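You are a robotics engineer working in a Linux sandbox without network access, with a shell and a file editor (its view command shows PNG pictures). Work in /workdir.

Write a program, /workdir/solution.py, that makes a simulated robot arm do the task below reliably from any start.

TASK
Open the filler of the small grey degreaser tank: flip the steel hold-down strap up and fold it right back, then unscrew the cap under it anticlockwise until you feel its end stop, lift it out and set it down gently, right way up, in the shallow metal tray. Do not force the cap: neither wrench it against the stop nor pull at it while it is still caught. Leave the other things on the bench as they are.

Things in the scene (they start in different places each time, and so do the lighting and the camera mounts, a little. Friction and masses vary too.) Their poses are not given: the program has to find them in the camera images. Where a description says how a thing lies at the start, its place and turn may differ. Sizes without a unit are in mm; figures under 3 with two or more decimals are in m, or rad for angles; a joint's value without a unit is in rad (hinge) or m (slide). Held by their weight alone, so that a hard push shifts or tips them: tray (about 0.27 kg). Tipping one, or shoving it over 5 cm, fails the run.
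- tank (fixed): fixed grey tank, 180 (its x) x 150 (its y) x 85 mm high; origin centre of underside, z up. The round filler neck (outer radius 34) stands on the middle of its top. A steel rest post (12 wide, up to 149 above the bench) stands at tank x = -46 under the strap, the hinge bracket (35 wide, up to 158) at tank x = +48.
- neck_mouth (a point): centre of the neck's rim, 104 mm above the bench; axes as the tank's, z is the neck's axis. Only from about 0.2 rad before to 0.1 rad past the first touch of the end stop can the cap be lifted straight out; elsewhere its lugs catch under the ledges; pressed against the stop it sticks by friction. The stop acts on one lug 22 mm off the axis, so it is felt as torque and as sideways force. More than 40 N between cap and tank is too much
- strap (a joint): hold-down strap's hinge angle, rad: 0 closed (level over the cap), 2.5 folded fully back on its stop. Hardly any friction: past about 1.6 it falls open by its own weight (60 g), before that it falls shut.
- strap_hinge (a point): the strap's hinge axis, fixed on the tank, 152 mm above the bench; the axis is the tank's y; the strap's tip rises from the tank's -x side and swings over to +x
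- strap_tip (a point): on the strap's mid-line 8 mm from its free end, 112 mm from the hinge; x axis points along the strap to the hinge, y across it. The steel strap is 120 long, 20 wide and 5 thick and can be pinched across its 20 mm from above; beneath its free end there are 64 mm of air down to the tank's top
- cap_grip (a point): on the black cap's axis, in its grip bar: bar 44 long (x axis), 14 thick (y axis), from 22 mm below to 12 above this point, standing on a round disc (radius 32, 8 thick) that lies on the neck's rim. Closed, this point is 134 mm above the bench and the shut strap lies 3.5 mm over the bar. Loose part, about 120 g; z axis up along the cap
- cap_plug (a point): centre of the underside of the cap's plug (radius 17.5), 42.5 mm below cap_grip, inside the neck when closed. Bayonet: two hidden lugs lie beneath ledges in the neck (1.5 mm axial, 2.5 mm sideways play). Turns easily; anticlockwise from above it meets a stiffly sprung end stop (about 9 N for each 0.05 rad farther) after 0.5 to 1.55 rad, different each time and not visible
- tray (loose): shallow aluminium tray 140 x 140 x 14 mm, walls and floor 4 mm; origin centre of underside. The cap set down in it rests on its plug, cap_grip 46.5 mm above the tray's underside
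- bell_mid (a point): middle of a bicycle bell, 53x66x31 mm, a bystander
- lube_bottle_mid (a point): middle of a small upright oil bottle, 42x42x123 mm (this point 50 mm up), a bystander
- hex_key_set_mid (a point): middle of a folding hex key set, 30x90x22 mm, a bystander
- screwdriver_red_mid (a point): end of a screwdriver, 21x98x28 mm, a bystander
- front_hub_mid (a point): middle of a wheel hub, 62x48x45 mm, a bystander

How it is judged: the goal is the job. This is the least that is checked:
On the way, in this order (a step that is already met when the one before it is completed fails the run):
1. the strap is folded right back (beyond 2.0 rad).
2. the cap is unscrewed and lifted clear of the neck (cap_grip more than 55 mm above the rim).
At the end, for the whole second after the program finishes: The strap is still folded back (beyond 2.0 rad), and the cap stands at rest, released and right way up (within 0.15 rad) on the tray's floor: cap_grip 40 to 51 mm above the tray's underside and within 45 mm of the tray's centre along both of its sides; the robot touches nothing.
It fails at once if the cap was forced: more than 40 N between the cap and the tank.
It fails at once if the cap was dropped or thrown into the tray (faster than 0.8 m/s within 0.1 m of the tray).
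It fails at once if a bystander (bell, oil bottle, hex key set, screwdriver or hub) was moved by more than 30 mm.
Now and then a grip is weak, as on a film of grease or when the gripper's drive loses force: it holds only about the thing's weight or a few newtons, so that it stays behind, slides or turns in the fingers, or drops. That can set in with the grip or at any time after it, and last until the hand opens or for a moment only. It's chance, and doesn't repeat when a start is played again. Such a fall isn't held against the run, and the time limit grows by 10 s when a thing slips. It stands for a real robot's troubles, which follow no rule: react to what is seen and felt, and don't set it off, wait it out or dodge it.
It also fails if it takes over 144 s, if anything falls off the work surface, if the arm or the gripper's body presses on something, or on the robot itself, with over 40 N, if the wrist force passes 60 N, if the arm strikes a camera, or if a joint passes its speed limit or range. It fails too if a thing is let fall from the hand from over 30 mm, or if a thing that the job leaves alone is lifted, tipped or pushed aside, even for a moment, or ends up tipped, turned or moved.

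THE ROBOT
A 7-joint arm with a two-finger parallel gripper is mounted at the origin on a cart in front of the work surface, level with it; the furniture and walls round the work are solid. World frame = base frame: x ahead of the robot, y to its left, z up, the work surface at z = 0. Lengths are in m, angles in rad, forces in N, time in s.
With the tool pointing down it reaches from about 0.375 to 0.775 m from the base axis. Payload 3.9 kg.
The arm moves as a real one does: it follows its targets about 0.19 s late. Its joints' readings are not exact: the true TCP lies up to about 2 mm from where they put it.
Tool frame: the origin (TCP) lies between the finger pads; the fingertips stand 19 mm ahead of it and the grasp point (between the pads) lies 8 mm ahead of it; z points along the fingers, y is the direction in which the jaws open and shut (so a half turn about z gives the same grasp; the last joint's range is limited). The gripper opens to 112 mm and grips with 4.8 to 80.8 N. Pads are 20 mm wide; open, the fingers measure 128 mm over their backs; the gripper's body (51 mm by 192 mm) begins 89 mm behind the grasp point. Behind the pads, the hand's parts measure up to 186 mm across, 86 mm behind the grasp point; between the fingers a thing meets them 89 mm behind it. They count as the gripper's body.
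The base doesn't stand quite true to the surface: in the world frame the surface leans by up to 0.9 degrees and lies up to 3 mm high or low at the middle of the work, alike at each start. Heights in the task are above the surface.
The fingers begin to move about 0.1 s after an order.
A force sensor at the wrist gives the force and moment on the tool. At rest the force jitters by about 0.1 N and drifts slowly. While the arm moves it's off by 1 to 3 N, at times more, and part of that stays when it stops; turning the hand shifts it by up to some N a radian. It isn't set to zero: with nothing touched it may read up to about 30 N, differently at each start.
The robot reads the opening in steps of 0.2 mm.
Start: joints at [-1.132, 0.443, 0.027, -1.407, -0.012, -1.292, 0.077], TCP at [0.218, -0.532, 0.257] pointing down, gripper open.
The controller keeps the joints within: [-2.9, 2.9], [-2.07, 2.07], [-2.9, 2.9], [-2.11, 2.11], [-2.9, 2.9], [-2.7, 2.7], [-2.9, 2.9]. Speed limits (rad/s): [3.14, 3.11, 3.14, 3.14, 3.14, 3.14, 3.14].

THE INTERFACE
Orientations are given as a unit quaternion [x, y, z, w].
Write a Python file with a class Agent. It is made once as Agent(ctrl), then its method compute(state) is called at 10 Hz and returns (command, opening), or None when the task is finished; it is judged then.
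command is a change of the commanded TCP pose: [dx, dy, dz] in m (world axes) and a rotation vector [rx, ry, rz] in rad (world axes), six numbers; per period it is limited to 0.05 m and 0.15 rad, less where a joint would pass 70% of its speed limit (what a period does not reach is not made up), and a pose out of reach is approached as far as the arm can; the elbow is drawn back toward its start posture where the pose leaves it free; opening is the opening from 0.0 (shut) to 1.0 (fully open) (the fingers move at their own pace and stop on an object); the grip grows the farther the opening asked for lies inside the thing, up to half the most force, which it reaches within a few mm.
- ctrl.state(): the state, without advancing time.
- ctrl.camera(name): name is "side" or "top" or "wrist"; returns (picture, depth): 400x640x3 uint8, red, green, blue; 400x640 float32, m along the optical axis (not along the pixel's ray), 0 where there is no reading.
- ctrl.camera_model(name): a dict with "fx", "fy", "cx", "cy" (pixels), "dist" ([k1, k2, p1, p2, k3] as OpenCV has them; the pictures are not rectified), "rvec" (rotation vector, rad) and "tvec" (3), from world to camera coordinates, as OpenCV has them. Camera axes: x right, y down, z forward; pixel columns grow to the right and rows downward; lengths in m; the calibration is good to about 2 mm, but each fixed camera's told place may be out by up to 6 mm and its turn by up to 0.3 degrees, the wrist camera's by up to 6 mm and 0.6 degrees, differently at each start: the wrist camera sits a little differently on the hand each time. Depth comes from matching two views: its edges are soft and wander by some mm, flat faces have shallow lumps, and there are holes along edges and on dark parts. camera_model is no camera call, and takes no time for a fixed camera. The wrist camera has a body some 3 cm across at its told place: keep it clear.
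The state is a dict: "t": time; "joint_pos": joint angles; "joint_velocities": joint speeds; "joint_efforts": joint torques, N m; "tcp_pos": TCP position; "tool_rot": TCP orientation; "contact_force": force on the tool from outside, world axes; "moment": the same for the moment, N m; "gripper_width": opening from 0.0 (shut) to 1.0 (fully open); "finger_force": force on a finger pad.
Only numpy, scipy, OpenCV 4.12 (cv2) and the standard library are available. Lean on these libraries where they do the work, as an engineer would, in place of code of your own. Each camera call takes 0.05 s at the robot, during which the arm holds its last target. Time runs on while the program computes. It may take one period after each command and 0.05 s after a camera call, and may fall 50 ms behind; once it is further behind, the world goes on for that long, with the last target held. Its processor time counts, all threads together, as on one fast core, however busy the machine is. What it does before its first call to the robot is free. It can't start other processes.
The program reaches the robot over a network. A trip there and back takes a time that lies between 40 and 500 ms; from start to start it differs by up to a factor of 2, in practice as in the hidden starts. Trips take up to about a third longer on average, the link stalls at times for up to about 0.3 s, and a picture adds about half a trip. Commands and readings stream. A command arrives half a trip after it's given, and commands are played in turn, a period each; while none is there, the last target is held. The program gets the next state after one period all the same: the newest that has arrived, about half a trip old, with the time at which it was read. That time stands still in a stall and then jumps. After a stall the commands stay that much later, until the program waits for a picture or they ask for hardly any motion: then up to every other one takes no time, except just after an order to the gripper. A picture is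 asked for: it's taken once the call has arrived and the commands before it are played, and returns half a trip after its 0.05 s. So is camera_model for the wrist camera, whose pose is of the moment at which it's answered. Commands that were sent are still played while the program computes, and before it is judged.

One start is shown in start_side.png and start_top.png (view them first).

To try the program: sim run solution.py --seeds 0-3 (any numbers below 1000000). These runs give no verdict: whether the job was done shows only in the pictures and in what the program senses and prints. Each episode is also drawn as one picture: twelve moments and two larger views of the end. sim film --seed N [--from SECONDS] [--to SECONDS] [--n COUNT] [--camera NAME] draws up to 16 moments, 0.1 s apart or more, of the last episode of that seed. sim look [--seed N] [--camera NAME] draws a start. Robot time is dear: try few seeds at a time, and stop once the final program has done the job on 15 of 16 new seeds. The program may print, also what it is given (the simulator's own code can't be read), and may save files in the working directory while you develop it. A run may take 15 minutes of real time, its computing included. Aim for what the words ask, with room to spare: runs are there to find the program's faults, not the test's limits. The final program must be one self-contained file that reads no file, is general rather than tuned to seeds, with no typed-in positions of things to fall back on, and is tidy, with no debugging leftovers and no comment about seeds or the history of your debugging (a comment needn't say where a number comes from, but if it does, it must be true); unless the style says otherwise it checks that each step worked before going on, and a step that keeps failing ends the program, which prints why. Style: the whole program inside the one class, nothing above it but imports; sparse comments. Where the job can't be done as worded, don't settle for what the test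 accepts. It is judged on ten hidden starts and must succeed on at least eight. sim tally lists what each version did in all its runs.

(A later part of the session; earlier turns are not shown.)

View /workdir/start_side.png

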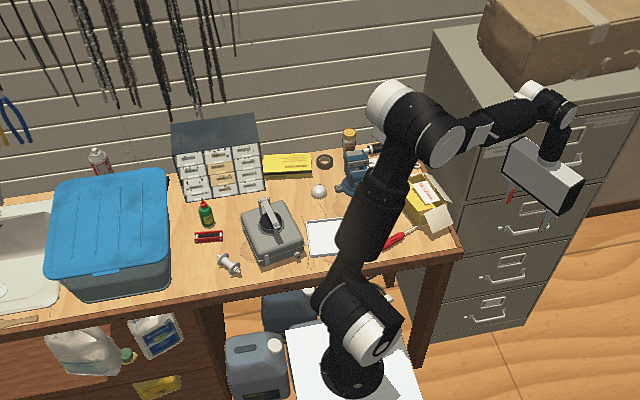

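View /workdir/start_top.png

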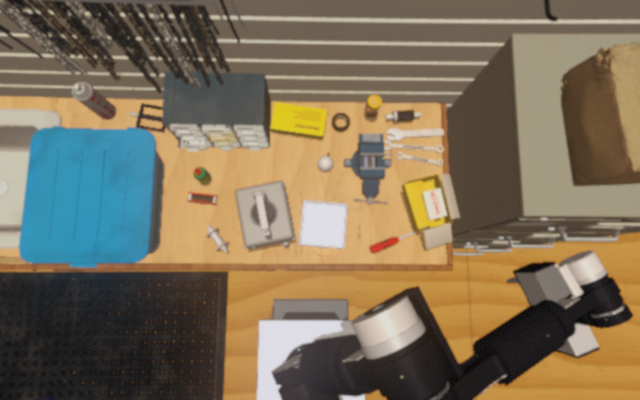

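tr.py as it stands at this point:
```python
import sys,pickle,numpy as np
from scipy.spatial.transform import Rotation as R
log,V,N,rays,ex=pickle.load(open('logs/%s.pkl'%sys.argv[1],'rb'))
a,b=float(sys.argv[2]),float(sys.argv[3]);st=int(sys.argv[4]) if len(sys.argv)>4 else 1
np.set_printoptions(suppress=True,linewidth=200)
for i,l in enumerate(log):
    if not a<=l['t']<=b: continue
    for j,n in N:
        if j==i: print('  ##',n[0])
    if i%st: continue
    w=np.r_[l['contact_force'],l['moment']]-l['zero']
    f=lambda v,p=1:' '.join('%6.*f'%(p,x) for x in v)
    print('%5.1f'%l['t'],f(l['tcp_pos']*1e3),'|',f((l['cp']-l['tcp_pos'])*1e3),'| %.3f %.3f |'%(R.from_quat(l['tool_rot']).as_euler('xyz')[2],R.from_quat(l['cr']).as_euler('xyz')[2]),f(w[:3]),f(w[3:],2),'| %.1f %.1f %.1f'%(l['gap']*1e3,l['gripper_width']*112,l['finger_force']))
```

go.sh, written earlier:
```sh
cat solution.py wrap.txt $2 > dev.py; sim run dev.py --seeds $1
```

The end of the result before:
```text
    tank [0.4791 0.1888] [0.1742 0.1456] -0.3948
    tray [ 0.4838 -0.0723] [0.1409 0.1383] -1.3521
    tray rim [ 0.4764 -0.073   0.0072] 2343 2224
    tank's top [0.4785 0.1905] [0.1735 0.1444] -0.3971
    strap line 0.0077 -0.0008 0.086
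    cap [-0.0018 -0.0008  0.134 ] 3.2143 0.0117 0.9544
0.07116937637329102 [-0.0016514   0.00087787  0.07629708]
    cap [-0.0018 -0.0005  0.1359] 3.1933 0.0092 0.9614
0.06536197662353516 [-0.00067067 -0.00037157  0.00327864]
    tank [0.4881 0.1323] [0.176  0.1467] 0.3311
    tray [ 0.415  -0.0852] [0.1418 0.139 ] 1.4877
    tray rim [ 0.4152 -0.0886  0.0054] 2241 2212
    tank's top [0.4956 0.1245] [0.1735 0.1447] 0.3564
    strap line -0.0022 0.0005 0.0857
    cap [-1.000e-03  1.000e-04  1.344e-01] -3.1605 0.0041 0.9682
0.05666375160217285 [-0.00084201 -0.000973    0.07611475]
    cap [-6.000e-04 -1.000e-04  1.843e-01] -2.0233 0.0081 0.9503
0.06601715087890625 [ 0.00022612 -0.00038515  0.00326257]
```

```bash
cd /workdir; sh go.sh 2-5 | tee out.txt
```

```text
seed 2: ran (60.2 s, 0.33 s of it while the program computed)
  peaks (forces smoothed over 0.04 s; joint_speed as a share of its limit): {'wrist_N': 18.87, 'joint_speed': 0.28}
  printed:
    0.8 tank [0.5182 0.1629] [0.1743 0.1473] -0.3347
    0.8 tray [ 0.5102 -0.0472] [0.142  0.1387] 1.5324
    5.9 unsettled [ 0.0001 -0.0003  0.0006]
    6.5 pads [-4.0279  0.0494  1.8909]
    6.5 tray rim [ 0.5053 -0.0514  0.0056] 2311 2162
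    9.9 unsettled [ 0.0001 -0.0003  0.0006]
    10.6 tank's top [0.5166 0.1583] [0.1741 0.1451] -0.3456
    10.6 strap line 0.0087 0.0001 0.0858
    15.3 arc 0.02 9.5245
    21.6 release
    24.9 strap angle 2.4204
    24.9 cap [-0.0021 -0.0002  0.1342] 3.0565 0.0087 0.9536
    29.4 turn
    37.6 stop 1.1508 1.0276 0.1575 [-1.0646 -5.2509  1.2454 -1.23    0.4895 -0.2193]
    40.8 lift 0.014 15.2335
    45.0 cap [-0.0014 -0.0022  0.1743] -2.3108 0.012 0.9061
    45.0 held [-1.6774  0.8676  3.4052] 8.8542
    45.0 carry
    45.0 room 0.0221 0.035 -0.5056
    51.1 cap [ 0.057  -0.2022  0.082 ] 3.4135 0.016 0.951
    51.1 held [-1.7529 -0.501   3.3761] 40.3837
    51.4 set down [ 0.5071 -0.0519  0.0515]
    55.1 touch [ 0.0001 -0.0003  0.0008] [-1.2898  0.3964  6.2725  0.1122  0.2068 -0.0213]
    58.6 cap [ 0.06   -0.203   0.0476] -2.763 0.0093 0.9783
    58.6 in tray [-0.0015 -0.0009  0.0428] 0.0093
    Done: the strap is folded back and the cap stands in the tray.
    tag 50568
seed 3: ran (63.52 s, 0.23 s of it while the program computed)
  peaks (forces smoothed over 0.04 s; joint_speed as a share of its limit): {'wrist_N': 20.15, 'joint_speed': 0.21}
  printed:
    0.9 tank [0.4146 0.2446] [0.1741 0.1458] 0.0739
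    0.9 tray [0.4743 0.007 ] [0.141 0.141] 0.0
    6.2 unsettled [ 0.0001 -0.0003  0.0006]
    6.9 pads [ 0.167  -0.7869 -1.4458]
    6.9 tray rim [0.4718 0.0107 0.0051] 2242 2236
    10.3 unsettled [ 0.0001 -0.0003  0.0006]
    11.1 tank's top [0.4175 0.2493] [0.1737 0.1448] 0.0542
    11.1 strap line 0.0061 -0.0003 0.0846
    14.5 unsettled [ 0.0001 -0.0003  0.0006]
    16.4 arc 0.02 9.6433
    22.8 release
    26.3 strap angle 2.4284
    26.3 cap [-0.0018 -0.001   0.1345] -3.1601 0.0096 0.9637
    30.9 turn
    41.4 stop 1.3785 1.2445 0.1807 [ 3.969  -6.5582  3.4912 -1.3848 -0.8802 -0.2627]
    44.4 lift 0.014 12.8188
    48.7 cap [-0.0015 -0.0017  0.1747] -2.0433 0.014 0.9477
    48.7 held [-1.2154 -0.0579  3.2288] 8.9493
    48.7 carry
    48.7 room 0.035 0.035 0.0
    54.1 cap [ 0.0392 -0.2425  0.0825] -2.0213 0.0023 0.9638
    54.1 held [-1.6444  0.0782  3.2495] 40.3743
    54.4 set down [0.4724 0.0122 0.0509]
    58.1 touch [ 0.     -0.0001  0.0008] [-0.8165  0.4448  6.2105  0.0847  0.2134  0.0024]
    61.9 cap [ 0.0397 -0.2424  0.0483] -2.0278 0.0067 0.9753
    61.9 in tray [-0.0001 -0.0012  0.0428] 0.0067
    Done: the strap is folded back and the cap stands in the tray.
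    tag 35363
seed 4: ran (68.04 s, 0.35 s of it while the program computed)
  peaks (forces smoothed over 0.04 s; joint_speed as a share of its limit): {'wrist_N': 18.32, 'joint_speed': 0.28}
  printed:
    0.9 tank [0.4528 0.2401] [0.174  0.1476] -0.3332
    0.9 tray [ 0.4141 -0.0714] [0.143  0.1411] -0.0588
    5.7 unsettled [ 0.0003 -0.0004  0.0006]
    6.6 pads [ 2.1305 -0.8596  5.124 ]
    6.6 tray rim [ 0.4168 -0.0746  0.0062] 2275 2262
    10.4 unsettled [ 0.0001 -0.0003  0.0006]
    11.2 tank's top [0.459  0.2391] [0.1736 0.144 ] -0.3347
    11.2 strap line -0.0083 -0.0001 0.0856
    14.5 unsettled [ 0.0001 -0.0003  0.0006]
    16.5 arc 0.02 9.6045
    22.8 release
    26.4 strap angle 2.4321
    26.4 cap [-0.0011 -0.0005  0.1341] 3.0635 0.0043 0.9837
    31.1 turn
    43.4 stop 1.494 1.3679 0.1628 [ 1.6538 -5.3345  2.2735 -1.2276 -0.3014 -0.2786]
    46.5 lift 0.014 11.6496
    50.8 cap [-0.0001 -0.001   0.174 ] -1.9351 0.0106 0.94
    50.8 held [-0.2923  0.45    3.654 ] 10.5647
    50.8 carry
    50.8 room 0.035 0.035 0.0
    56.9 cap [ 0.0656 -0.3101  0.0829] -1.95 0.006 0.9734
    56.9 held [-0.4431 -0.2722  3.4976] 40.2125
    57.2 set down [ 0.4173 -0.0745  0.0522]
    61.2 touch [ 0.     -0.0003  0.    ] [-1.7088  1.2268  9.1278  0.1991  0.2677 -0.0043]
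    65.7 unsettled [ 0.0001 -0.0003  0.0007]
    66.5 cap [ 0.066  -0.3101  0.0482] -1.9407 0.0098 0.9748
    66.5 in tray [ 0.     -0.0007  0.0425] 0.0098
    Done: the strap is folded back and the cap stands in the tray.
    tag 69092
seed 5: ran (59.0 s, 0.28 s of it while the program computed)
  peaks (forces smoothed over 0.04 s; joint_speed as a share of its limit): {'wrist_N': 17.62, 'joint_speed': 0.25}
  printed:
    0.7 tank [0.4537 0.1756] [0.1739 0.1433] -0.1799
    0.7 tray [ 0.4624 -0.0445] [0.1419 0.1418] 1.543
    5.7 unsettled [ 0.0001 -0.0003  0.0006]
    6.3 pads [4.9613 0.3029 2.8661]
    6.3 tray rim [ 0.4605 -0.0466  0.0064] 2228 2219
    9.7 unsettled [ 0.     -0.0004  0.0006]
    10.2 tank's top [0.457  0.1733] [0.173  0.1438] -0.1799
    10.2 strap line -0.0041 0.0006 0.086
    13.6 unsettled [ 0.0002 -0.0003  0.0006]
    15.5 arc 0.02 9.6274
    21.8 release
    25.2 strap angle 2.421
    25.2 cap [-0.0021 -0.0006  0.134 ] 3.0467 0.0118 0.9637
    29.7 turn
    36.9 stop 1.0499 0.9214 0.177 [-1.0952 -9.3924  4.8013 -1.9972  0.1669  0.1457]
    39.9 lift 0.014 11.0668
    44.1 cap [-0.0012 -0.003   0.1739] -2.3519 0.0081 0.9613
    44.1 held [-1.7596  1.2453  3.7381] 8.818
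    44.1 carry
    44.1 room 0.035 0.035 0.0
    49.1 cap [ 0.0429 -0.2176  0.0825] -2.4028 0.006 0.9614
    49.1 held [-1.5969  0.4019  3.7206] 40.3871
    49.4 set down [ 0.4617 -0.0454  0.0526]
    53.3 touch [ 0.0001 -0.0002 -0.0002] [-1.1091  1.7773  9.8836  0.2681  0.355  -0.0269]
    57.5 cap [ 0.0448 -0.2167  0.0479] -2.41 0.0073 0.977
    57.5 in tray [-0.0008 -0.001   0.0425] 0.0073
    Done: the strap is folded back and the cap stands in the tray.
    tag 64028
seed 2 drawn, picture: /workdir/pics/film_9_2.png
seed 3 drawn, picture: /workdir/pics/film_9_3.png
seed 4 drawn, picture: /workdir/pics/film_9_4.png
seed 5 drawn, picture: /workdir/pics/film_9_5.png
4 run
```

View /workdir/pics/film_9_2.png

```bash
cd /workdir; python3 tr.py 64028 28 45 2; python3 tr.py 35363 16 24 3; cat > q.py <<'E'
import pickle,sys,numpy as np
np.set_printoptions(precision=2,suppress=True,linewidth=200)
for t in sys.argv[1:]:
    log,V,N,_,ex=pickle.load(open('logs/%s.pkl'%t,'rb'))
    q=np.array([l['joint_pos'] for l in log]);print(t,q.min(0),q.max(0))
    F=np.array([np.linalg.norm(l['contact_force']-l['zero'][:3]) for l in log])
    ix=[(i,n[0]) for i,n in N if n[0] in('arc','release','turn','stop','lift','carry','set down')]+[(len(log),'')]
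    print('   ',[(a[1],round(float(F[a[0]:b[0]].max()),1)) for a,b in zip(ix,ix[1:]) if b[0]>a[0]])
E
python3 q.py 50568 35363 69092 64028
python3 - <<'E'
import pickle,numpy as np
np.set_printoptions(precision=3,suppress=True,linewidth=200)
log,V,N,_,ex=pickle.load(open('logs/64028.pkl','rb'))
for l in log[32:56]:print(round(l['t'],1),(l['cp']-l['tcp_pos'])*1e3,l['joint_velocities'])
E
```

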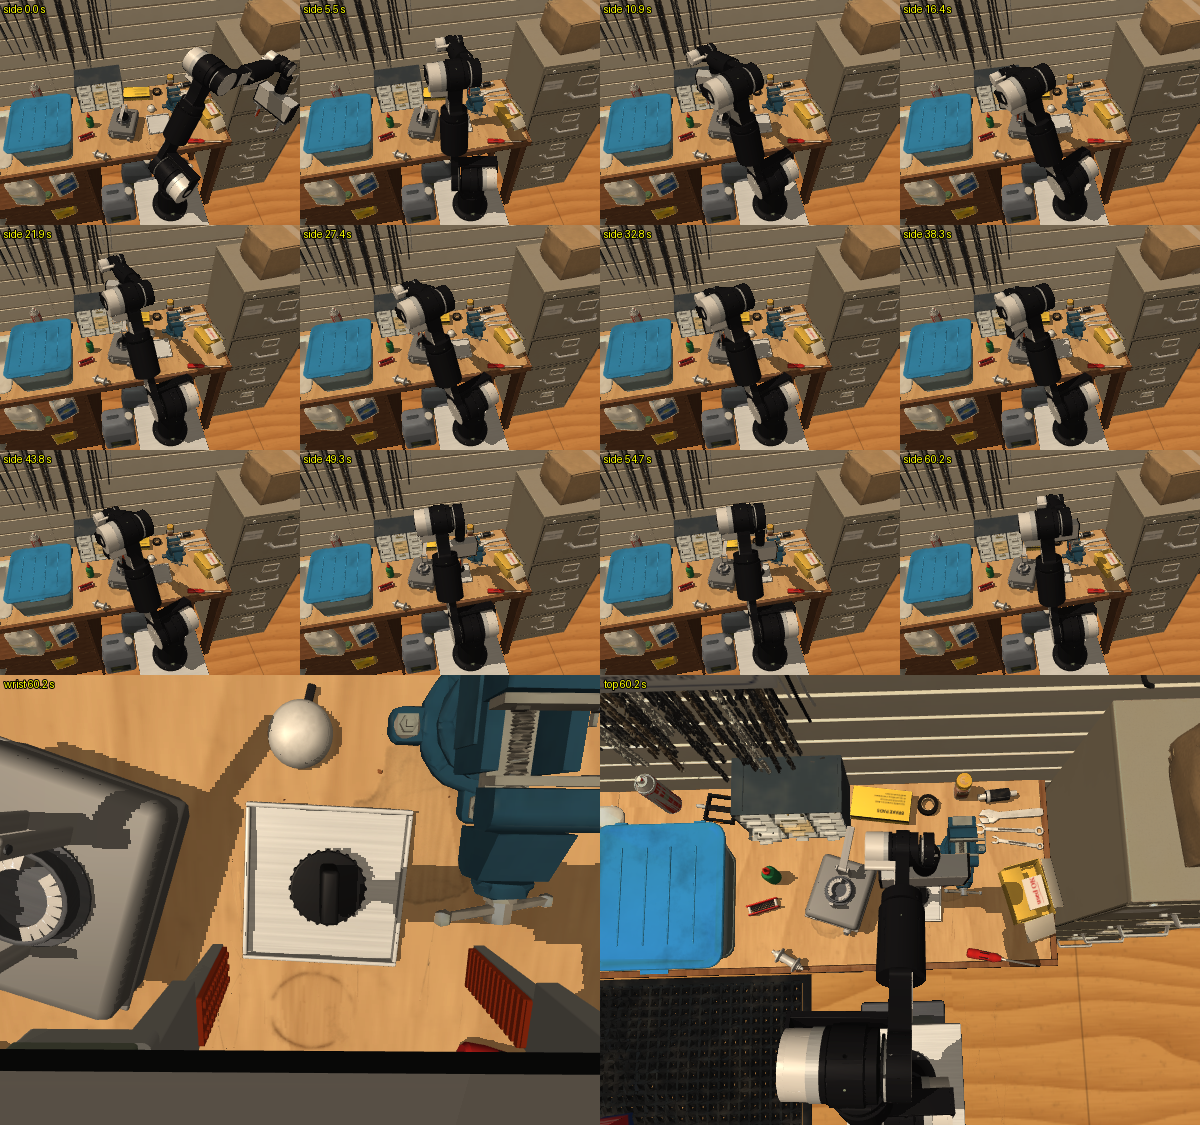

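```text
 28.0  456.1  173.5  156.0 |   -0.1    0.3  -18.0 | -0.279 -0.279 |   -0.0    0.4    0.9   0.04   0.02  -0.07 | 36.0 35.9 0.0
 28.2  456.1  173.5  147.1 |   -0.0    0.3   -9.1 | -0.279 -0.279 |    0.2    0.6    0.3   0.02   0.03  -0.06 | 36.0 35.9 0.0
 28.4  456.1  173.4  140.6 |   -0.0    0.4   -2.6 | -0.279 -0.279 |    0.1    0.3    0.7   0.05   0.04  -0.04 | 36.0 35.9 0.0
 28.6  456.1  173.5  138.9 |   -0.1    0.3   -0.9 | -0.279 -0.279 |   -0.3    0.5    0.6   0.04   0.03  -0.05 | 36.0 35.9 0.0
 28.8  456.2  173.5  138.8 |   -0.1    0.3   -0.8 | -0.279 -0.279 |   -0.3    0.4    0.8   0.06   0.03  -0.05 | 36.0 35.9 0.0
 29.0  456.1  173.5  138.7 |   -0.1    0.3   -0.7 | -0.279 -0.279 |   -0.0    0.1   -0.2  -0.00  -0.00   0.01 | 15.0 35.9 0.0
 29.2  456.0  173.4  138.6 |   -0.0    0.4   -0.6 | -0.279 -0.279 |    0.1    0.1   -0.2  -0.01  -0.00   0.00 | 15.0 35.9 0.0
 29.4  456.0  173.4  138.6 |    0.0    0.4   -0.6 | -0.279 -0.279 |    0.0   -0.0   -0.2  -0.00   0.01  -0.01 | 15.0 34.0 0.0
 29.6  456.0  173.4  138.6 |    0.1    0.4   -0.6 | -0.279 -0.279 |    0.0   -0.1   -0.1  -0.00   0.01  -0.01 | 15.0 16.9 0.0
  ## turn
 29.8  455.9  173.4  138.6 |    0.1    0.4   -0.5 | -0.279 -0.219 |   -0.0    0.2    0.2   0.06  -0.03   0.01 | 15.0 15.0 0.1
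 30.0  455.9  173.4  138.5 |    0.1    0.4   -0.5 | -0.279 -0.159 |    0.1    0.1    0.3   0.04  -0.02   0.01 | 15.0 15.0 0.1
 30.2  455.9  173.4  138.5 |    0.2    0.4   -0.5 | -0.274 -0.099 |    0.2    0.1   -0.1   0.01  -0.04   0.00 | 15.0 15.0 0.1
 30.4  455.5  174.7  138.1 |    0.6   -0.9   -0.1 | -0.229 -0.039 |   -0.1    0.0    0.1  -0.06  -0.01   0.01 | 15.0 15.0 0.1
 30.6  455.3  174.4  136.6 |    0.7   -0.6    1.4 | -0.169 0.021 |    0.2    0.4    1.3   0.04  -0.02   0.05 | 15.0 15.0 0.6
 30.8  455.4  173.4  136.8 |    0.6    0.4    1.2 | -0.110 0.081 |    0.4   -0.6   -0.5  -0.02  -0.02   0.07 | 15.0 15.0 0.2
 31.0  455.8  173.3  138.1 |    0.2    0.5   -0.1 | -0.055 0.111 |    0.3   -0.4   -0.5  -0.02  -0.05   0.08 | 15.0 15.0 0.2
 31.2  456.1  173.4  138.6 |   -0.1    0.4   -0.5 | 0.005 0.111 |   -0.1   -0.6   -0.9  -0.02  -0.02   0.13 | 15.0 15.0 0.2
 31.4  456.1  173.5  138.6 |   -0.1    0.3   -0.6 | 0.070 0.141 |    0.2    0.0   -1.2  -0.03  -0.03   0.17 | 15.0 15.0 0.2
 31.6  456.1  173.5  138.7 |   -0.1    0.3   -0.7 | 0.105 0.171 |    0.0   -0.7   -0.9  -0.04  -0.04   0.20 | 15.0 15.0 0.2
 31.8  456.1  173.5  138.7 |   -0.1    0.3   -0.7 | 0.114 0.201 |   -0.1   -0.5   -1.0  -0.03  -0.02   0.20 | 15.0 15.0 0.2
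 32.0  456.1  173.5  138.7 |   -0.1    0.3   -0.7 | 0.138 0.228 |    0.2   -0.3   -0.8  -0.04  -0.03   0.20 | 15.0 15.0 0.2
 32.2  456.2  173.0  138.7 |   -0.2    0.8   -0.7 | 0.163 0.253 |    0.5   -0.2   -0.8  -0.00  -0.05   0.20 | 15.0 15.0 0.2
 32.4  456.2  173.0  138.7 |   -0.2    0.8   -0.7 | 0.195 0.283 |   -0.1   -0.3   -0.9  -0.02  -0.02   0.23 | 15.0 15.0 0.2
 32.6  456.2  173.0  138.7 |   -0.2    0.8   -0.7 | 0.217 0.307 |    0.3   -0.5   -0.6  -0.02  -0.04   0.23 | 15.0 15.0 0.2
 32.8  456.2  173.0  138.7 |   -0.2    0.8   -0.7 | 0.247 0.336 |    0.4   -0.6   -1.2  -0.02  -0.06   0.24 | 15.0 15.0 0.2
 33.0  456.2  173.3  138.7 |   -0.1    0.6   -0.7 | 0.274 0.364 |    0.4   -0.2   -0.5  -0.04  -0.06   0.25 | 15.0 15.0 0.2
 33.2  455.9  174.5  138.6 |    0.1   -0.7   -0.6 | 0.304 0.393 |    0.7   -0.6    0.2  -0.08  -0.11   0.25 | 15.0 15.0 0.4
 33.4  456.0  174.1  138.5 |   -0.0   -0.3   -0.5 | 0.330 0.420 |   -0.3   -0.7   -0.1   0.05  -0.07   0.29 | 15.0 15.0 0.2
 33.6  455.9  173.5  138.6 |    0.1    0.3   -0.5 | 0.355 0.445 |    0.3   -0.3   -0.8   0.00  -0.05   0.28 | 15.0 15.0 0.2
 33.8  456.0  173.4  138.7 |    0.0    0.4   -0.7 | 0.386 0.475 |    0.6   -0.8   -0.8  -0.01  -0.10   0.29 | 15.0 15.0 0.3
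 33.9  456.1  173.4  138.7 |   -0.0    0.4   -0.7 | 0.404 0.494 |    0.3   -0.6   -0.3  -0.00  -0.07   0.29 | 15.0 15.0 0.3
 34.2  456.1  173.5  138.7 |   -0.1    0.3   -0.7 | 0.442 0.524 |   -0.0   -0.4    0.1  -0.03  -0.01   0.30 | 15.0 15.0 0.3
 34.4  456.3  173.5  138.7 |   -0.2    0.3   -0.7 | 0.463 0.553 |   -0.0   -0.6   -0.9  -0.02  -0.07   0.33 | 15.0 15.0 0.3
 34.6  456.2  173.9  138.7 |   -0.1   -0.1   -0.7 | 0.487 0.577 |    0.2   -0.4    0.0   0.01  -0.07   0.34 | 15.0 15.0 0.4
 34.8  456.2  173.9  138.7 |   -0.2   -0.1   -0.7 | 0.512 0.602 |    0.3   -0.7    0.2   0.00  -0.04   0.33 | 15.0 15.0 0.4
 35.0  456.4  173.4  138.7 |   -0.4    0.4   -0.7 | 0.539 0.629 |    0.1    0.2   -0.3   0.03  -0.04   0.35 | 15.0 15.0 0.4
 35.2  456.5  173.1  138.7 |   -0.5    0.7   -0.7 | 0.564 0.654 |    0.1   -0.4   -0.9  -0.02  -0.08   0.36 | 15.0 15.0 0.3
 35.4  456.3  173.0  138.5 |   -0.2    0.8   -0.5 | 0.591 0.681 |    0.4   -0.3    0.7   0.01  -0.06   0.34 | 15.0 15.0 0.6
 35.6  456.3  173.0  138.6 |   -0.2    0.8   -0.5 | 0.615 0.705 |    0.1   -0.5    0.7   0.01  -0.07   0.36 | 15.0 15.0 0.6
 35.8  456.2  173.3  138.5 |   -0.2    0.5   -0.5 | 0.642 0.732 |   -0.1   -1.6    1.2  -0.23  -0.02   0.34 | 15.0 15.0 1.6
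 36.0  456.2  173.2  138.5 |   -0.1    0.6   -0.5 | 0.670 0.760 |    0.4   -3.0    1.4  -0.66  -0.02   0.29 | 15.0 15.0 3.0
 36.2  456.2  173.2  138.8 |   -0.2    0.6   -0.8 | 0.692 0.782 |   -0.4   -3.9   -0.1  -0.80   0.15   0.29 | 15.0 15.0 3.5
 36.4  456.2  173.1  138.8 |   -0.2    0.7   -0.8 | 0.720 0.810 |   -0.8   -6.1    1.0  -1.27   0.24   0.25 | 15.0 15.2 5.1
 36.6  456.1  173.1  138.8 |   -0.1    0.7   -0.8 | 0.743 0.833 |   -0.9   -7.6    2.6  -1.57   0.13   0.21 | 15.0 15.2 6.7
 36.8  456.0  172.9  138.8 |    0.1    0.9   -0.8 | 0.771 0.833 |   -0.7   -9.4    3.9  -1.94   0.11   0.16 | 15.0 15.2 8.1
  ## stop
 37.0  455.9  172.8  138.8 |    0.2    1.0   -0.8 | 0.796 0.803 |   -0.7   -9.7    4.4  -2.07   0.11   0.12 | 15.0 15.2 9.7
 37.2  455.9  172.7  138.8 |    0.1    1.1   -0.8 | 0.819 0.731 |   -0.8   -9.9    4.1  -2.12   0.11   0.09 | 15.0 15.2 11.0
 37.2  455.9  172.7  138.8 |    0.1    1.1   -0.8 | 0.819 0.645 |   -0.8   -9.9    4.1  -2.12   0.11   0.09 | 15.0 15.2 11.0
 37.6  456.0  171.9  139.0 |    0.0    1.9   -1.0 | 0.820 0.573 |    3.8   -2.2   -3.9  -0.40  -0.96   0.20 | 15.0 15.2 8.8
 37.8  455.6  171.8  139.7 |    0.4    2.0   -1.7 | 0.787 0.543 |    4.3   -2.6   -4.9  -0.48  -1.11   0.22 | 15.0 15.2 8.7
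 38.0  455.7  173.0  140.4 |    0.3    0.8   -2.4 | 0.707 0.543 |    1.2   -1.5   -2.3  -0.35  -0.39   0.32 | 15.0 15.2 4.5
 38.2  455.6  173.8  140.4 |    0.4   -0.0   -2.4 | 0.640 0.543 |   -0.2   -0.9   -1.7  -0.06  -0.06   0.37 | 15.0 15.0 0.6
 38.4  456.2  174.1  140.3 |   -0.1   -0.3   -2.2 | 0.572 0.543 |    0.9   -0.6   -0.8  -0.01  -0.09   0.36 | 15.0 15.0 0.0
 38.6  456.4  173.9  139.1 |   -0.3   -0.1   -1.1 | 0.547 0.543 |    0.3   -0.8   -0.6   0.05  -0.06   0.37 | 15.0 15.0 0.1
 38.8  456.2  173.6  138.7 |   -0.1    0.2   -0.7 | 0.543 0.543 |   -0.0   -0.5   -0.5   0.06  -0.06   0.36 | 15.0 15.0 0.1
 39.0  456.1  173.6  138.7 |   -0.1    0.2   -0.6 | 0.543 0.543 |    0.1    0.0   -0.1  -0.00  -0.00   0.00 | 13.7 15.0 0.1
 39.2  456.1  173.6  138.7 |   -0.0    0.2   -0.6 | 0.542 0.543 |    0.1    0.2    0.0   0.00  -0.02  -0.00 | 13.7 15.0 0.1
 39.4  456.1  173.6  138.7 |   -0.0    0.3   -0.6 | 0.542 0.543 |    0.1    0.1   -0.0  -0.00  -0.01   0.00 | 13.7 15.0 0.1
 39.6  456.1  173.5  138.7 |   -0.1    0.3   -0.7 | 0.542 0.543 |    0.1   -0.7    2.1  -0.27  -0.02   0.01 | 13.7 14.0 10.7
 39.8  456.1  173.5  138.7 |   -0.1    0.3   -0.7 | 0.542 0.543 |    0.0   -0.7    2.2  -0.28  -0.02   0.00 | 13.7 14.0 11.1
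  ## lift
 40.0  456.1  173.5  138.7 |   -0.1    0.3    0.7 | 0.542 0.543 |    0.1   -0.7    2.3  -0.26  -0.04   0.01 | 13.7 14.0 11.1
 40.2  456.1  173.5  138.7 |   -0.1    0.3    2.1 | 0.542 0.543 |    0.1   -0.6    2.3  -0.26  -0.04   0.01 | 13.7 14.0 11.1
 40.4  456.1  173.5  138.7 |   -0.1    0.3    3.5 | 0.542 0.543 |    0.1   -0.7    2.3  -0.25  -0.05  -0.00 | 13.7 14.0 11.1
 40.6  455.8  173.5  138.8 |    0.2    0.3    4.8 | 0.542 0.543 |    1.3    0.6   -1.0   0.08  -0.31  -0.01 | 13.7 14.0 9.3
 40.8  455.7  173.5  139.4 |    0.3    0.3    5.6 | 0.542 0.543 |    1.7    0.9   -1.2   0.24  -0.43  -0.01 | 13.7 14.0 8.7
 41.0  455.3  174.0  140.2 |    0.7   -0.2    6.2 | 0.542 0.543 |    2.1    0.6   -1.5   0.24  -0.44   0.01 | 13.7 14.0 8.8
 41.2  455.4  173.9  143.2 |    0.7   -0.1    4.7 | 0.543 0.543 |    1.0    1.0   -1.5   0.15  -0.23  -0.00 | 13.7 14.0 8.8
 41.4  455.7  173.5  145.1 |    0.4    0.3    4.1 | 0.543 0.543 |    0.5    0.6   -1.0   0.08  -0.11  -0.01 | 13.7 14.0 8.8
 41.6  455.9  173.1  146.7 |    0.1    0.7    3.9 | 0.542 0.543 |    0.4    0.2   -1.5  -0.01  -0.10  -0.03 | 13.7 14.0 8.8
 41.8  455.9  173.3  148.1 |    0.1    0.5    7.5 | 0.542 0.543 |    0.2    0.0   -1.2  -0.03  -0.00  -0.01 | 13.7 14.0 8.8
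 42.0  456.0  173.6  149.5 |    0.1    0.2   11.1 | 0.543 0.543 |    0.1   -0.1   -1.2  -0.04  -0.00  -0.02 | 13.7 14.0 8.8
 42.2  456.0  173.6  151.0 |    0.1    0.2   14.6 | 0.543 0.543 |   -0.0   -0.2   -1.4  -0.04  -0.01  -0.01 | 13.7 14.0 8.8
 42.4  456.1  173.5  155.1 |   -0.0    0.3   15.6 | 0.543 0.543 |    0.3   -0.2   -2.0  -0.07  -0.03  -0.00 | 13.7 14.0 8.8
 42.6  456.1  173.5  160.0 |   -0.1    0.3   15.6 | 0.543 0.543 |   -0.4   -0.0   -1.2  -0.06   0.03   0.01 | 13.7 14.0 8.8
 42.8  456.1  173.5  164.8 |   -0.1    0.3   13.3 | 0.542 0.543 |   -0.4    0.3   -1.3  -0.03   0.01  -0.02 | 13.7 14.0 8.8
 43.0  456.1  173.4  170.2 |   -0.1    0.4    7.9 | 0.542 0.543 |    0.5   -0.0   -1.3  -0.05  -0.01   0.00 | 13.7 14.0 8.8
 43.2  456.1  173.3  174.6 |   -0.1    0.5    3.5 | 0.542 0.543 |    0.2    0.2   -1.7  -0.05  -0.03  -0.01 | 13.7 14.0 8.8
 43.4  456.1  173.8  178.2 |   -0.1    0.0   -0.0 | 0.543 0.543 |    0.2    0.1   -1.4  -0.03  -0.02  -0.01 | 13.7 14.0 8.8
  ## cap
  ## held
  ## carry
  ## room
 44.3  456.1  173.6  178.6 |   -2.1  -10.5   -0.4 | 0.543 0.543 |    0.4   -0.2   -1.1  -0.05  -0.01  -0.00 | 11.0 14.0 8.8
 44.5  456.1  173.6  178.6 |   -6.4  -34.1   -0.2 | 0.543 0.543 |    0.4   -0.2   -1.1  -0.05  -0.02   0.00 | 11.0 14.0 8.8
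 44.7  456.4  173.3  179.4 |  -11.1  -57.3   -0.7 | 0.542 0.543 |    0.7    0.2   -1.6  -0.02  -0.02  -0.01 | 11.0 13.8 40.4
 44.9  454.2  163.8  180.2 |  -10.9  -58.5   -1.4 | 0.550 0.543 |   -0.3    0.8   -0.8   0.05   0.02  -0.01 | 11.0 13.8 40.4
 16.2  358.9  245.0  157.2 |   -0.3    0.4   -0.6 | 0.060 0.060 |    1.3   -2.2    0.1  -0.44  -0.17  -0.06 | 19.7 20.0 9.6
  ## arc
 16.4  358.9  245.1  157.3 |   -0.3    0.4   -0.4 | 0.060 0.060 |    1.8   -2.5    0.1  -0.51  -0.32  -0.07 | 19.7 20.0 9.6
 16.8  358.9  245.1  157.3 |   -0.2    0.4    3.5 | 0.060 0.060 |    2.7   -3.0   -0.1  -0.59  -0.49  -0.08 | 19.7 20.0 9.7
 17.1  358.9  245.1  157.3 |    0.4    0.4   11.5 | 0.060 0.060 |    3.3   -3.1   -0.1  -0.67  -0.62  -0.09 | 19.7 20.0 9.7
 17.4  358.9  245.1  158.3 |    2.4    0.5   22.0 | 0.060 0.060 |    4.6   -2.8   -0.7  -0.56  -0.86  -0.06 | 19.7 20.0 9.7
 17.7  358.9  245.1  161.8 |    6.6    0.8   32.6 | 0.060 0.060 |    5.2   -2.5   -1.3  -0.39  -0.95  -0.05 | 19.7 20.0 9.6
 18.0  359.8  245.3  174.1 |   13.1    1.1   36.1 | 0.060 0.060 |    5.1   -3.9   -1.3  -0.72  -0.98  -0.06 | 19.7 20.0 9.8
 18.3  362.3  245.8  187.2 |   21.8    1.3   38.7 | 0.060 0.060 |   10.3   -9.3   -3.9  -2.06  -2.01  -0.09 | 19.7 20.0 10.6
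 18.6  367.1  246.2  201.9 |   31.9    1.7   38.5 | 0.063 0.060 |    9.2  -10.8   -4.8  -2.30  -1.78  -0.10 | 19.7 20.0 11.3
 18.8  374.6  246.6  216.3 |   42.6    2.4   35.7 | 0.062 0.060 |    3.3   -7.4   -3.9  -1.57  -0.68  -0.16 | 19.7 20.0 11.1
 19.1  388.8  247.5  234.7 |   48.9    2.8   25.2 | 0.060 0.060 |    8.3   -6.2  -10.7  -1.31  -1.56  -0.23 | 19.7 20.0 12.3
 19.4  404.3  248.4  248.2 |   55.0    3.1   15.2 | 0.059 0.060 |    4.6   -3.4   -9.8  -0.67  -0.90  -0.25 | 19.7 20.0 11.9
 19.8  426.5  250.0  259.5 |   53.9    2.8    3.0 | 0.060 0.060 |   -2.8   -6.2    6.3  -1.16   0.86  -0.20 | 19.7 20.0 11.4
 20.1  448.0  251.4  264.7 |   51.7    2.6   -6.8 | 0.060 0.060 |   -2.0   -3.6    5.5  -0.95   0.54  -0.18 | 19.7 20.0 11.1
 20.3  469.0  252.7  265.4 |   47.2    2.3  -14.6 | 0.060 0.060 |   -1.2   -2.7    5.0  -0.74   0.28  -0.14 | 19.7 20.0 10.8
 20.6  489.8  254.0  261.8 |   39.6    1.8  -19.6 | 0.061 0.060 |    0.2   -1.0    4.4  -0.35   0.07  -0.08 | 19.7 20.0 10.5
 21.0  509.3  255.1  254.4 |   29.8    1.2  -20.4 | 0.061 0.060 |    0.4    1.5    2.3   0.16   0.10  -0.04 | 19.7 20.0 10.3
 21.3  522.5  255.9  246.6 |   23.1    0.9  -19.3 | 0.061 0.060 |    0.1    4.7    1.7   0.90   0.12   0.01 | 19.7 20.0 10.0
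 21.6  533.4  256.5  237.9 |   15.6    0.5  -14.7 | 0.061 0.060 |   -1.4    5.0    1.0   1.04   0.36   0.01 | 19.7 20.0 10.0
 21.9  541.0  257.0  230.3 |    8.7    0.0   -8.0 | 0.061 0.060 |   -0.9    5.1    0.5   1.06   0.46   0.03 | 19.7 20.0 10.0
 22.2  545.8  257.3  224.7 |    3.9   -0.3   -2.3 | 0.061 0.060 |   -1.8    4.4   -0.4   1.06   0.51   0.01 | 19.7 20.0 9.9
 22.5  546.9  257.4  223.3 |    2.8   -0.4   -1.0 | 0.062 0.060 |  -10.6    2.7   10.8   0.55   2.46   0.01 | 19.7 20.0 9.9
  ## release
 22.8  547.0  257.5  223.2 |    2.7   -0.4   -0.8 | 0.063 0.060 |  -13.6    1.3   12.7   0.31   3.11   0.01 | 50.0 20.0 10.0
 23.1  547.1  257.5  223.1 |    2.6   -0.4   -0.7 | 0.064 0.060 |  -13.9    1.1   13.3   0.27   3.18  -0.01 | 50.0 20.0 10.0
 23.4  548.8  256.8  223.0 |    0.9    0.2   -0.7 | 0.064 0.060 |    0.7   -1.2   -0.4  -0.06  -0.01   0.01 | 50.0 21.9 0.0
 23.7  550.6  256.3  223.0 |   -6.6    0.4   -1.2 | 0.061 0.060 |    0.5   -0.1    0.1   0.01  -0.02   0.01 | 112.0 49.5 0.0
 24.0  550.1  257.0  222.4 |  -66.5   -4.0   -6.4 | 0.060 0.060 |    0.1    0.2    0.3   0.01   0.01  -0.00 | 112.0 49.9 0.0
50568 [-1.13  0.14 -0.17 -1.83 -0.08 -1.34 -0.4 ] [ 0.48  0.62  0.3  -1.2   0.08 -0.73  0.79]
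    [('arc', 15.8), ('release', 8.9), ('turn', 5.4), ('stop', 7.3), ('lift', 5.8), ('carry', 5.7), ('set down', 18.8)]
35363 [-1.13  0.09 -0.15 -1.95 -0.06 -1.29 -1.15] [ 0.76  0.53  0.3  -1.36  0.08 -0.68  0.63]
    [('arc', 17.6), ('release', 20.1), ('turn', 7.5), ('stop', 12.4), ('lift', 5.2), ('carry', 4.3), ('set down', 18.1)]
69092 [-1.13  0.07 -0.22 -2.04 -0.05 -1.3  -1.07] [ 0.69  0.55  0.26 -1.33  0.14 -0.63  1.01]
    [('arc', 14.5), ('release', 11.5), ('turn', 6.7), ('stop', 9.8), ('lift', 11.3), ('carry', 2.4), ('set down', 19.5)]
64028 [-1.13  0.1  -0.15 -1.95 -0.05 -1.29 -0.63] [ 0.59  0.53  0.29 -1.35  0.08 -0.68  0.71]
    [('arc', 12.9), ('release', 8.1), ('turn', 10.2), ('stop', 10.8), ('lift', 2.7), ('carry', 2.0), ('set down', 18.4)]
3.9 [17.903 26.78  -4.365] [ 0.298  0.11   0.06   0.102 -0.041 -0.    -0.043]
4.0 [10.393 14.544 -3.461] [ 0.244  0.122  0.005  0.119 -0.03  -0.    -0.041]
4.1 [ 4.501  5.557 -2.238] [ 0.185  0.096  0.001  0.084 -0.01   0.001 -0.036]
4.2 [ 1.091 -0.185 -1.226] [ 0.139  0.057 -0.095  0.053  0.     0.001 -0.03 ]
4.3 [ 0.109 -0.29  -0.821] [ 0.111  0.032 -0.141  0.034  0.     0.002 -0.026]
4.4 [-0.167  0.62  -0.781] [ 0.102  0.023 -0.129  0.03   0.001  0.002 -0.024]
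4.5 [-0.383  1.336 -0.831] [ 0.099  0.018 -0.118  0.025  0.001  0.    -0.022]
4.6 [-0.521  1.348 -0.822] [ 0.095  0.018 -0.111  0.023  0.037 -0.001 -0.021]
4.7 [-0.545  0.941 -0.747] [ 0.092  0.017 -0.107  0.022  0.027  0.    -0.022]
4.8 [-0.577  0.696 -0.699] [ 0.087  0.015 -0.103  0.02   0.024  0.    -0.02 ]
4.9 [-0.594  0.553 -0.666] [ 0.084  0.014 -0.098  0.018  0.02   0.002 -0.019]
5.0 [-0.621  0.449 -0.668] [ 0.081  0.015 -0.095  0.018  0.017  0.    -0.018]
5.1 [-0.632  0.409 -0.651] [ 0.078  0.014 -0.092  0.018  0.018 -0.004 -0.018]
5.2 [-0.258  0.376 -0.644] [ 0.075  0.014 -0.088  0.017  0.016 -0.004 -0.017]
5.3 [-0.196  0.36  -0.646] [ 0.072  0.014 -0.085  0.016  0.016 -0.003 -0.017]
5.4 [-0.148  0.358 -0.645] [ 0.07   0.012 -0.082  0.017  0.014 -0.003 -0.016]
5.5 [-0.126  0.342 -0.647] [ 0.066  0.013 -0.08   0.015  0.015 -0.003 -0.016]
5.6 [-0.097  0.332 -0.637] [ 0.064  0.012 -0.075  0.014  0.014 -0.001 -0.016]
5.7 [-0.732  4.14  -0.632] [ 0.061  0.012 -0.074  0.015  0.014 -0.002 -0.015]
6.5 [-2.518 14.65  -0.643] [ 0.001  0.    -0.003  0.     0.     0.    -0.002]
6.6 [-5.253 30.809 -0.646] [-0.     0.    -0.001  0.001  0.001 -0.     0.   ]
6.7 [-8.721 51.25  -0.658] [-0.001  0.001 -0.001 -0.     0.     0.001 -0.   ]
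6.8 [-12.712  74.767  -0.654] [ 0.003  0.001 -0.002 -0.    -0.     0.    -0.   ]
6.8 [-16.996  99.716  -0.653] [ 0.041  0.001 -0.016  0.    -0.     0.     0.001]
```

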